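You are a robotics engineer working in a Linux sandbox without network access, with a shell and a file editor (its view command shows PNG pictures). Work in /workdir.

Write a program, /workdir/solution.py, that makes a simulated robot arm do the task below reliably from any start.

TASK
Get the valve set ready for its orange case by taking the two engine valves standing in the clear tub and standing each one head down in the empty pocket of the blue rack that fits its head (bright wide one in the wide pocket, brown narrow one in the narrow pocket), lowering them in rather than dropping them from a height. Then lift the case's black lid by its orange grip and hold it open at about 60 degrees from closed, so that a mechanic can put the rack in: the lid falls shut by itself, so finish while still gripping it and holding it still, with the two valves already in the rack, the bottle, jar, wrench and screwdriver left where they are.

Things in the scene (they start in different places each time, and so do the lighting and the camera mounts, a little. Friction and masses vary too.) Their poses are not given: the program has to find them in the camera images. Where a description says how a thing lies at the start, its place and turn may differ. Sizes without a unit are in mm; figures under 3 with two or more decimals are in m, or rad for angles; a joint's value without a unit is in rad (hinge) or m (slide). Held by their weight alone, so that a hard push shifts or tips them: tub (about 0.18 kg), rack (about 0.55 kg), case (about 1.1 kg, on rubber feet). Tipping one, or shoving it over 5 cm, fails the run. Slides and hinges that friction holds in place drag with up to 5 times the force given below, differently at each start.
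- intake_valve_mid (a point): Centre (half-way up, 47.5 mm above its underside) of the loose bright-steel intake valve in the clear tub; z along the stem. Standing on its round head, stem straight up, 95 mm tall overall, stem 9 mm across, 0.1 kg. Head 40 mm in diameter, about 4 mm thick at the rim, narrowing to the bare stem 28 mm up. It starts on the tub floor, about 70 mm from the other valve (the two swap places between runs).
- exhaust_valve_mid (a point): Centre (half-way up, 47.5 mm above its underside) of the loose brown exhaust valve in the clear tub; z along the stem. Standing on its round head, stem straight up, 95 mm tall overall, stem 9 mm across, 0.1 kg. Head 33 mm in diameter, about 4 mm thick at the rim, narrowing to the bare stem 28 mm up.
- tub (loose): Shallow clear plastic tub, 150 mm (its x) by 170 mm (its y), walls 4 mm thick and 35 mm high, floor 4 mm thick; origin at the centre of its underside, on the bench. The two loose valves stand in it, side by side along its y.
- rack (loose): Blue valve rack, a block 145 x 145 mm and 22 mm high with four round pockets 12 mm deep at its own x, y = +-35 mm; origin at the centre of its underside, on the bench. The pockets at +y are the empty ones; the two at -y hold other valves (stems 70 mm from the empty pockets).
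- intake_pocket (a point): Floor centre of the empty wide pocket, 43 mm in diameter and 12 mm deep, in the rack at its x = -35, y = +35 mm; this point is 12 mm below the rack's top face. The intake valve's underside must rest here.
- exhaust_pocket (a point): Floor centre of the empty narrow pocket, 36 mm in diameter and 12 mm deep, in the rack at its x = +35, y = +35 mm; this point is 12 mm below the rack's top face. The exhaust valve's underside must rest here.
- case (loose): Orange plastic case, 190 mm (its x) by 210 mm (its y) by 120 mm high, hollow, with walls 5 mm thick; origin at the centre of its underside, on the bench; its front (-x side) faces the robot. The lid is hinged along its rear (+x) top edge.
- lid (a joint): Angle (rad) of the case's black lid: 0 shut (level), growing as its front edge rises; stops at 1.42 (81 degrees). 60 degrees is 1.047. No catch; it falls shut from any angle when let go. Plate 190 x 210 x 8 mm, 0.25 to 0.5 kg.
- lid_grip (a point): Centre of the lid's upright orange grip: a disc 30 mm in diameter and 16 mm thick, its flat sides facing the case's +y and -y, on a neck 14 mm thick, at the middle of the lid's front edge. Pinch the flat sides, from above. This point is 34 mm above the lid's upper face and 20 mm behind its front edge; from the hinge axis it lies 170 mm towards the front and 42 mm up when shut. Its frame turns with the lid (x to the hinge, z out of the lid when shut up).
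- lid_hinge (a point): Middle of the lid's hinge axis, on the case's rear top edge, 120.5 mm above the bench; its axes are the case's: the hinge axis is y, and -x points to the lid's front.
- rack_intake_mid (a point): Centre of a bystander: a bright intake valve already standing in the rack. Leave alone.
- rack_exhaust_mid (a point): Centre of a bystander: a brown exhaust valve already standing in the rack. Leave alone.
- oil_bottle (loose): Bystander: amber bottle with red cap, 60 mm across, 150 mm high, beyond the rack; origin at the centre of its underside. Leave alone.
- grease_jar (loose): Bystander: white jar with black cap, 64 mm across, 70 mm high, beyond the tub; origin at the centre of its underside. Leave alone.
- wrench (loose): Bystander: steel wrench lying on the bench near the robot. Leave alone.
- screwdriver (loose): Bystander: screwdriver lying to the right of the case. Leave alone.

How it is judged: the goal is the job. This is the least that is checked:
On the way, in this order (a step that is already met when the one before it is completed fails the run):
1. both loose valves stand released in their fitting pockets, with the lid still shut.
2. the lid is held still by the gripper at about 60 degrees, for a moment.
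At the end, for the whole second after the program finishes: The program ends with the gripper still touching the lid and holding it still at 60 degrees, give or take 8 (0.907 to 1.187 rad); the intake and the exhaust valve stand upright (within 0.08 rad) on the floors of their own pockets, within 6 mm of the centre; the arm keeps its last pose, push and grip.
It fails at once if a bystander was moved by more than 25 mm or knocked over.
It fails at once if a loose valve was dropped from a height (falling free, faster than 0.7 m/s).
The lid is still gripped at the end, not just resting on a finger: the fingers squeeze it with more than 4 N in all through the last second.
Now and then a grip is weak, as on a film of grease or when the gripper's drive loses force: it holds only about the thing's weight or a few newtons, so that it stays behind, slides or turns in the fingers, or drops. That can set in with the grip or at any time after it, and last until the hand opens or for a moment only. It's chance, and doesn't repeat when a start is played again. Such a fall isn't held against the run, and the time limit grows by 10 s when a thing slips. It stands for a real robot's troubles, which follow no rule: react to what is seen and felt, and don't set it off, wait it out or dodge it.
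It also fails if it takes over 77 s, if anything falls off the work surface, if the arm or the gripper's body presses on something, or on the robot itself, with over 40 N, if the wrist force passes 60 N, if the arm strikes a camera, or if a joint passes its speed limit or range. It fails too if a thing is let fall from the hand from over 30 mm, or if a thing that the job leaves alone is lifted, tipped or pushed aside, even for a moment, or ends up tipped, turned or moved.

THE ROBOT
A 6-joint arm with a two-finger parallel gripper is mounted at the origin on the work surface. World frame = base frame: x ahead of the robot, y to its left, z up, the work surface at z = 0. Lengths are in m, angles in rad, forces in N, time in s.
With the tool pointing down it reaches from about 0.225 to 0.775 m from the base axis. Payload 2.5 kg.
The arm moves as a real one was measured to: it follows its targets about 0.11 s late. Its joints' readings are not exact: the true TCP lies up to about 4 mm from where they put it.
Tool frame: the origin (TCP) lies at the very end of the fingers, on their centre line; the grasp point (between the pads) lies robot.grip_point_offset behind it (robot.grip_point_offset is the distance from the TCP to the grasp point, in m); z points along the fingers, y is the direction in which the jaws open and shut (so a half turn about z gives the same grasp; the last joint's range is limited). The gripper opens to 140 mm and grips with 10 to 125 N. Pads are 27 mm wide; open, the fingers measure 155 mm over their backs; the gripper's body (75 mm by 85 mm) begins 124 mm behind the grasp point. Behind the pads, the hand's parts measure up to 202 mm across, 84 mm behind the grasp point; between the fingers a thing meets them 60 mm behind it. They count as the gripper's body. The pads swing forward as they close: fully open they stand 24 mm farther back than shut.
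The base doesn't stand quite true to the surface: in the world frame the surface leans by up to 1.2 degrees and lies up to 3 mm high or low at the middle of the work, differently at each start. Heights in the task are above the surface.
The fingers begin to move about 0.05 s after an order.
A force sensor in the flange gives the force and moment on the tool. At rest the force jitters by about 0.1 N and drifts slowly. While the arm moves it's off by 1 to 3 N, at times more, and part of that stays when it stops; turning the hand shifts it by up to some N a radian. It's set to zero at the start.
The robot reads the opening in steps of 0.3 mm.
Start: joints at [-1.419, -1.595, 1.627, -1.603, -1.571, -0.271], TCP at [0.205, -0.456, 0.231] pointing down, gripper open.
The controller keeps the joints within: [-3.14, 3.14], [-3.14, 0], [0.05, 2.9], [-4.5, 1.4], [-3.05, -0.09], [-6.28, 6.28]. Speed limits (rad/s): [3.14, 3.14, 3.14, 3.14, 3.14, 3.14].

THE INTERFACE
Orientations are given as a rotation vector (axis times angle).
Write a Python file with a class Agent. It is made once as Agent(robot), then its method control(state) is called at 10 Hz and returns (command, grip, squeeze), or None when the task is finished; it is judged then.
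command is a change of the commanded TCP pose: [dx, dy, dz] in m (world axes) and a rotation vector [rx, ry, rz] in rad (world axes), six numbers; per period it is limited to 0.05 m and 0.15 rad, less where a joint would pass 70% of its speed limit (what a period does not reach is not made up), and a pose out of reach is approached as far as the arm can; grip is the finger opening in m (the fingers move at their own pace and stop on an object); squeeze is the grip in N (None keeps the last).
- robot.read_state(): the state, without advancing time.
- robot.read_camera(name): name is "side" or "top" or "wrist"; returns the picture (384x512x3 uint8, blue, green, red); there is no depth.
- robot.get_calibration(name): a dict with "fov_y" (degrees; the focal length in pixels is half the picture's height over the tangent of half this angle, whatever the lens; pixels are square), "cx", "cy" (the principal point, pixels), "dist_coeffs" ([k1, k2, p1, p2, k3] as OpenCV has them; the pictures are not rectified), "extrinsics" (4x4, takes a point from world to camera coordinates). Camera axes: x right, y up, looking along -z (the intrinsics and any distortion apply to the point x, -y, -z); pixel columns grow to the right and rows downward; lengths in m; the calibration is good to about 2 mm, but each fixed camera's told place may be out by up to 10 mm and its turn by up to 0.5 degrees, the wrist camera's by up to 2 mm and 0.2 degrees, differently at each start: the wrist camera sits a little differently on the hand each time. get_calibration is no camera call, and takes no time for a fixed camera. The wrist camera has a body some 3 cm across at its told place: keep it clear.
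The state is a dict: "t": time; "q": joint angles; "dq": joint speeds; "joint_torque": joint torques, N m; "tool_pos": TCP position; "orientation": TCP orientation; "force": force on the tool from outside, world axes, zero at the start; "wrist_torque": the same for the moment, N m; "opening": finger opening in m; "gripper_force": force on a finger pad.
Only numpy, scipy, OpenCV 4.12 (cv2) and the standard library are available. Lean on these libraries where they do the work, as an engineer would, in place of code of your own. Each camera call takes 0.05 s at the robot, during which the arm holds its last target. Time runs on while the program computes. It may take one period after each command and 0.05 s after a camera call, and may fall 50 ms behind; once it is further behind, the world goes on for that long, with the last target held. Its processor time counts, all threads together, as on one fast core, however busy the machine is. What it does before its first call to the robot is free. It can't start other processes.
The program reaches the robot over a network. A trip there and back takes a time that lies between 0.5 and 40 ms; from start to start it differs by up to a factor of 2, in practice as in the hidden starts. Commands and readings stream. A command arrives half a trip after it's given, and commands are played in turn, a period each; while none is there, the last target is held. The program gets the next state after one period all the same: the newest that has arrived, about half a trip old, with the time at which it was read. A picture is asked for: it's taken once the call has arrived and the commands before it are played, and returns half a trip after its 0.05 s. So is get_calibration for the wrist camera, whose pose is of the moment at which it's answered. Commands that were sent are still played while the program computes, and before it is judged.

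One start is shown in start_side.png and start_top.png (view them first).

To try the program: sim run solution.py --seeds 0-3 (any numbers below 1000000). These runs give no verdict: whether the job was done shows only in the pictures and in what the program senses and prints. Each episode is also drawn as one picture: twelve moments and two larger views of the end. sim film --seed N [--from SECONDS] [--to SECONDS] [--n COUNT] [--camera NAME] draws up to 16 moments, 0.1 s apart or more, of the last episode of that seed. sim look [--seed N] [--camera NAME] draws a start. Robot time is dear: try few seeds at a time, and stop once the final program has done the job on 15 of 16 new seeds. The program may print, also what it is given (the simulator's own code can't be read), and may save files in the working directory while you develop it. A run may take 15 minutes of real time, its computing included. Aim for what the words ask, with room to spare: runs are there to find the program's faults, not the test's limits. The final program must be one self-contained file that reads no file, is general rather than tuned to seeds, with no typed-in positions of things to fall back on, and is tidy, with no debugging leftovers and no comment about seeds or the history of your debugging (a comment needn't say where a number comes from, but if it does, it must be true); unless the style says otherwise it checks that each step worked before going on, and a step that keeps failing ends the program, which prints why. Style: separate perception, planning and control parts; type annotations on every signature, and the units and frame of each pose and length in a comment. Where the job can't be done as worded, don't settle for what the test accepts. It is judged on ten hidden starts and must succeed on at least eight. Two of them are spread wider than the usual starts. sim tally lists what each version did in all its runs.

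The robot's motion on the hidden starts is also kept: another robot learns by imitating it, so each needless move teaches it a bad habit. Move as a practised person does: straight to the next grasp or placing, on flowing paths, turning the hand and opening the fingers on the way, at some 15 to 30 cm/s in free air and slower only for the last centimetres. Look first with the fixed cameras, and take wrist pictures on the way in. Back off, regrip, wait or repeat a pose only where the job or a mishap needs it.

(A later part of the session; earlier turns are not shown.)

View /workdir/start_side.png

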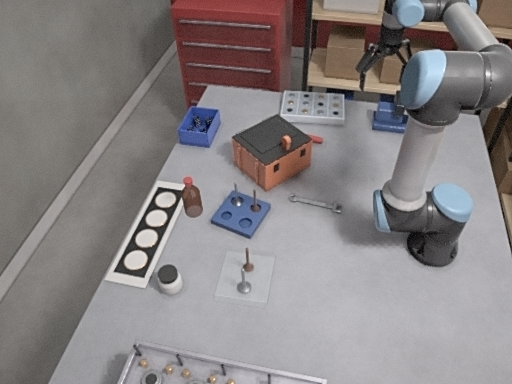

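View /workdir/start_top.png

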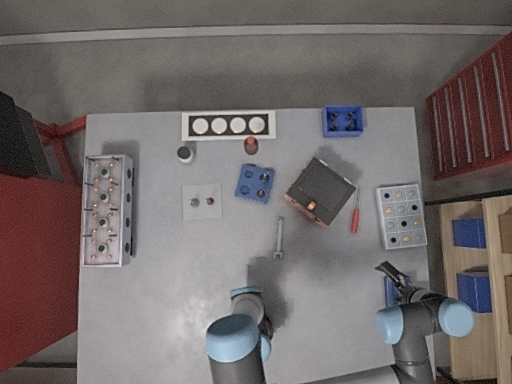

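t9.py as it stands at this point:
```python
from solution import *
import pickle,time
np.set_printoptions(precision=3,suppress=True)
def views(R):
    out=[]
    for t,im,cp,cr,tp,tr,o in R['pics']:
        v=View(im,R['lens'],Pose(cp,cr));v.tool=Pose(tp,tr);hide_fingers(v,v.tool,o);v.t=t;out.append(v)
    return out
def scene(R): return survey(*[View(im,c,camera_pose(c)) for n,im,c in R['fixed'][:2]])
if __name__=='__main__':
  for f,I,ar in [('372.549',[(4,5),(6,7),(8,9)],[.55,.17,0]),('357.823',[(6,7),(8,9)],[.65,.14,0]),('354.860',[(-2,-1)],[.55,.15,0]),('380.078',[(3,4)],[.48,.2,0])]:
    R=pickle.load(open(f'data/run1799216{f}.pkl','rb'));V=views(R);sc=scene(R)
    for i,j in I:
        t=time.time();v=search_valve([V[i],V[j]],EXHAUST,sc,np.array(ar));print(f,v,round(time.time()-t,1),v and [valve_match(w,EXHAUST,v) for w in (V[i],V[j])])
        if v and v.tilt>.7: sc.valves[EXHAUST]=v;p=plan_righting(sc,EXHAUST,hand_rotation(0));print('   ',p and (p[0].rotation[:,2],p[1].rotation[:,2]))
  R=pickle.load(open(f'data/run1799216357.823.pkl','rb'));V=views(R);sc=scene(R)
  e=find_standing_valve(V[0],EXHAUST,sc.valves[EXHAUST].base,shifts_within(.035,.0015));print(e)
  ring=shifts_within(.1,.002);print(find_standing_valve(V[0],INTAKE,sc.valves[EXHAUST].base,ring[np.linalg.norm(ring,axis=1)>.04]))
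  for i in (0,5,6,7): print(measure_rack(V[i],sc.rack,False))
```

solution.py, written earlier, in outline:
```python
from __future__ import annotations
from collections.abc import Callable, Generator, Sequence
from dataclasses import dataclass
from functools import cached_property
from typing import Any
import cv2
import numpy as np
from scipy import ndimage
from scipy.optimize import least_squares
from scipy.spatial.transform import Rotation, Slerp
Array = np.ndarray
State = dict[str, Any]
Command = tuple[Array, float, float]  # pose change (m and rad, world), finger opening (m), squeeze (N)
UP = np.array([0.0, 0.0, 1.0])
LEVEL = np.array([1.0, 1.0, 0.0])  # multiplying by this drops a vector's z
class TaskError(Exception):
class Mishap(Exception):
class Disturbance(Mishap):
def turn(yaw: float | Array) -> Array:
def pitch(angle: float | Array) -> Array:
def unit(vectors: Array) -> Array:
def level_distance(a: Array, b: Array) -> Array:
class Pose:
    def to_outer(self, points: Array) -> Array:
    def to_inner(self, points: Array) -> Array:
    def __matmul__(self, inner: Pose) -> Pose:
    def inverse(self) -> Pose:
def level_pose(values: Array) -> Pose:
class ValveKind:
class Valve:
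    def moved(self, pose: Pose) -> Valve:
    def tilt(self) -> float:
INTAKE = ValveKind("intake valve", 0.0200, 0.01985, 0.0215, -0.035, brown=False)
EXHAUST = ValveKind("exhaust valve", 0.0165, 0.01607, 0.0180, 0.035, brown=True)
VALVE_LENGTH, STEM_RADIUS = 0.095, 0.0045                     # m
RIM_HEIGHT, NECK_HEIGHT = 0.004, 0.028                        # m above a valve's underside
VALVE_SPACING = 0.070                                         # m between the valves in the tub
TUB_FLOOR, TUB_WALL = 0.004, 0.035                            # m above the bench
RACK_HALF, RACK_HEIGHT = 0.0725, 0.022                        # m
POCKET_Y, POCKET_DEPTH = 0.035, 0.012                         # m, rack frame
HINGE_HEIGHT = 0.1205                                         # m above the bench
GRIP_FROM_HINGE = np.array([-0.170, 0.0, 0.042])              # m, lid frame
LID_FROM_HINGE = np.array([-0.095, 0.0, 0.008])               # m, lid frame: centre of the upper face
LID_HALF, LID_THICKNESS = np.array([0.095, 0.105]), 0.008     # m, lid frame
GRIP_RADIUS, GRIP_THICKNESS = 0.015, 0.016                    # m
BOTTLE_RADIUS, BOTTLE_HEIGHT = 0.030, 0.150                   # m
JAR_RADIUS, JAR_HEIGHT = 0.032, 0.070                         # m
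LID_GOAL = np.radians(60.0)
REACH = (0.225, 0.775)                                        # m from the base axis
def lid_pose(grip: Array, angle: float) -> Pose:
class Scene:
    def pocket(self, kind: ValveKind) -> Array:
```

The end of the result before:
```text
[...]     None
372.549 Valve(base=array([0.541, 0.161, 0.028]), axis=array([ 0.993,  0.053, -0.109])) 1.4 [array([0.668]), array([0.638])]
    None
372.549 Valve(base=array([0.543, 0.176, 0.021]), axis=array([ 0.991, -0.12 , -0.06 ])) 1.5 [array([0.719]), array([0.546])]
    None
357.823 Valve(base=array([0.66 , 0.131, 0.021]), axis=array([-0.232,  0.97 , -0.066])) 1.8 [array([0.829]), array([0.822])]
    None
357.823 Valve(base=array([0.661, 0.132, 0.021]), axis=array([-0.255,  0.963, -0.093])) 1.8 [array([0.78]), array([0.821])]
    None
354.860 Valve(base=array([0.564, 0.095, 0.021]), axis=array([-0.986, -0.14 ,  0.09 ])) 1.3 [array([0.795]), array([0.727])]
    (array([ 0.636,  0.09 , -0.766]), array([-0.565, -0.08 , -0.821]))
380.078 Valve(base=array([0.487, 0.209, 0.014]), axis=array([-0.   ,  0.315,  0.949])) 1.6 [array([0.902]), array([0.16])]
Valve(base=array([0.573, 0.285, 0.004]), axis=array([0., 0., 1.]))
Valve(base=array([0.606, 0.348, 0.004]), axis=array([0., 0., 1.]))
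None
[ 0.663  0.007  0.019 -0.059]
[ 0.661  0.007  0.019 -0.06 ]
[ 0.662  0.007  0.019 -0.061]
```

```bash
cd /workdir; cat > t10.py <<'E'
from t9 import *
import solution
R=pickle.load(open(f'data/run1799216357.823.pkl','rb'));V=views(R);sc=scene(R);print(sc)
sc.valves[EXHAUST]=Valve(np.array([0.66,0.131,0.021]),np.array([-0.232,0.97,-0.066]))
hf=solution.hand_fits
def h(s,k,t):
    r=hf(s,k,t);print(t.position,t.rotation[:,2],t.rotation[:,0],r,np.linalg.norm(t.to_outer(-0.33*UP)[:2]));return r
solution.hand_fits=h
plan_righting(sc,EXHAUST,hand_rotation(0))
R=pickle.load(open(f'data/run1799216380.078.pkl','rb'));print([p[0] for p in R['pics']])
E
python3 t10.py | head -40;  python3 t10.py | tail -1
```

```text
Scene(rack=array([ 0.664,  0.011,  0.022, -0.066]), grip=array([ 0.48 , -0.276,  0.163, -0.374]), valves={ValveKind(name='exhaust valve', head_radius=0.0165, seen_radius=0.01607, pocket_radius=0.018, pocket_x=0.035, brown=True): Valve(base=array([0.574, 0.284, 0.004]), axis=array([0., 0., 1.]))}, bystanders=[(array([0.748, 0.155, 0.145]), 0.03), (array([0.73 , 0.278, 0.07 ]), 0.032)], tub_floor=0.004)
[0.648 0.181 0.018] [ 0.15  -0.625 -0.766] [-0.178  0.745 -0.643] False 0.7132025460829574
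[0.648 0.181 0.018] [ 0.15  -0.625 -0.766] [-0.178  0.745 -0.643] False 0.7132025460829574
[0.648 0.181 0.018] [ 0.15  -0.625 -0.766] [-0.178  0.745 -0.643] False 0.7132025460829574
[0.648 0.181 0.018] [ 0.15  -0.625 -0.766] [-0.178  0.745 -0.643] False 0.7132025460829574
[0.648 0.181 0.018] [ 0.15  -0.625 -0.766] [-0.178  0.745 -0.643] False 0.7132025460829574
[0.648 0.181 0.018] [ 0.15  -0.625 -0.766] [-0.178  0.745 -0.643] False 0.7132025460829574
[0.648 0.181 0.018] [ 0.15  -0.625 -0.766] [-0.178  0.745 -0.643] False 0.7132025460829574
[0.648 0.181 0.018] [ 0.15  -0.625 -0.766] [ 0.178 -0.745  0.643] False 0.7132025460829574
[0.648 0.181 0.018] [ 0.15  -0.625 -0.766] [ 0.178 -0.745  0.643] False 0.7132025460829574
[0.648 0.181 0.018] [ 0.15  -0.625 -0.766] [ 0.178 -0.745  0.643] False 0.7132025460829574
[0.648 0.181 0.018] [ 0.15  -0.625 -0.766] [ 0.178 -0.745  0.643] False 0.7132025460829574
[0.648 0.181 0.018] [ 0.15  -0.625 -0.766] [ 0.178 -0.745  0.643] False 0.7132025460829574
[0.648 0.181 0.018] [ 0.15  -0.625 -0.766] [ 0.178 -0.745  0.643] False 0.7132025460829574
[0.648 0.181 0.018] [ 0.15  -0.625 -0.766] [ 0.178 -0.745  0.643] False 0.7132025460829574
[0.648 0.181 0.018] [ 0.109 -0.457 -0.883] [-0.205  0.859 -0.469] False 0.6962184869852116
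[0.648 0.181 0.018] [ 0.109 -0.457 -0.883] [-0.205  0.859 -0.469] False 0.6962184869852116
[0.648 0.181 0.018] [ 0.109 -0.457 -0.883] [-0.205  0.859 -0.469] False 0.6962184869852116
[0.648 0.181 0.018] [ 0.109 -0.457 -0.883] [-0.205  0.859 -0.469] False 0.6962184869852116
[0.648 0.181 0.018] [ 0.109 -0.457 -0.883] [-0.205  0.859 -0.469] False 0.6962184869852116
[0.648 0.181 0.018] [ 0.109 -0.457 -0.883] [-0.205  0.859 -0.469] False 0.6962184869852116
[0.648 0.181 0.018] [ 0.109 -0.457 -0.883] [-0.205  0.859 -0.469] False 0.6962184869852116
[0.648 0.181 0.018] [ 0.109 -0.457 -0.883] [ 0.205 -0.859  0.469] False 0.6962184869852116
[0.648 0.181 0.018] [ 0.109 -0.457 -0.883] [ 0.205 -0.859  0.469] False 0.6962184869852116
[0.648 0.181 0.018] [ 0.109 -0.457 -0.883] [ 0.205 -0.859  0.469] False 0.6962184869852116
[0.648 0.181 0.018] [ 0.109 -0.457 -0.883] [ 0.205 -0.859  0.469] False 0.6962184869852116
[0.648 0.181 0.018] [ 0.109 -0.457 -0.883] [ 0.205 -0.859  0.469] False 0.6962184869852116
[0.648 0.181 0.018] [ 0.109 -0.457 -0.883] [ 0.205 -0.859  0.469] False 0.6962184869852116
[0.648 0.181 0.018] [ 0.109 -0.457 -0.883] [ 0.205 -0.859  0.469] False 0.6962184869852116
[3.2333, 4.1, 5.4667, 6.7417, 8.4083, 10.0917, 10.7583, 12.1333, 12.6, 13.3667, 15.0333, 17.2083, 18.575, 21.2417, 23.1333, 23.8083, 25.175, 26.1417, 26.9083, 28.8833, 30.65, 33.9167, 37.4833]
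[3.2333, 4.1, 5.4667, 6.7417, 8.4083, 10.0917, 10.7583, 12.1333, 12.6, 13.3667, 15.0333, 17.2083, 18.575, 21.2417, 23.1333, 23.8083, 25.175, 26.1417, 26.9083, 28.8833, 30.65, 33.9167, 37.4833]
```

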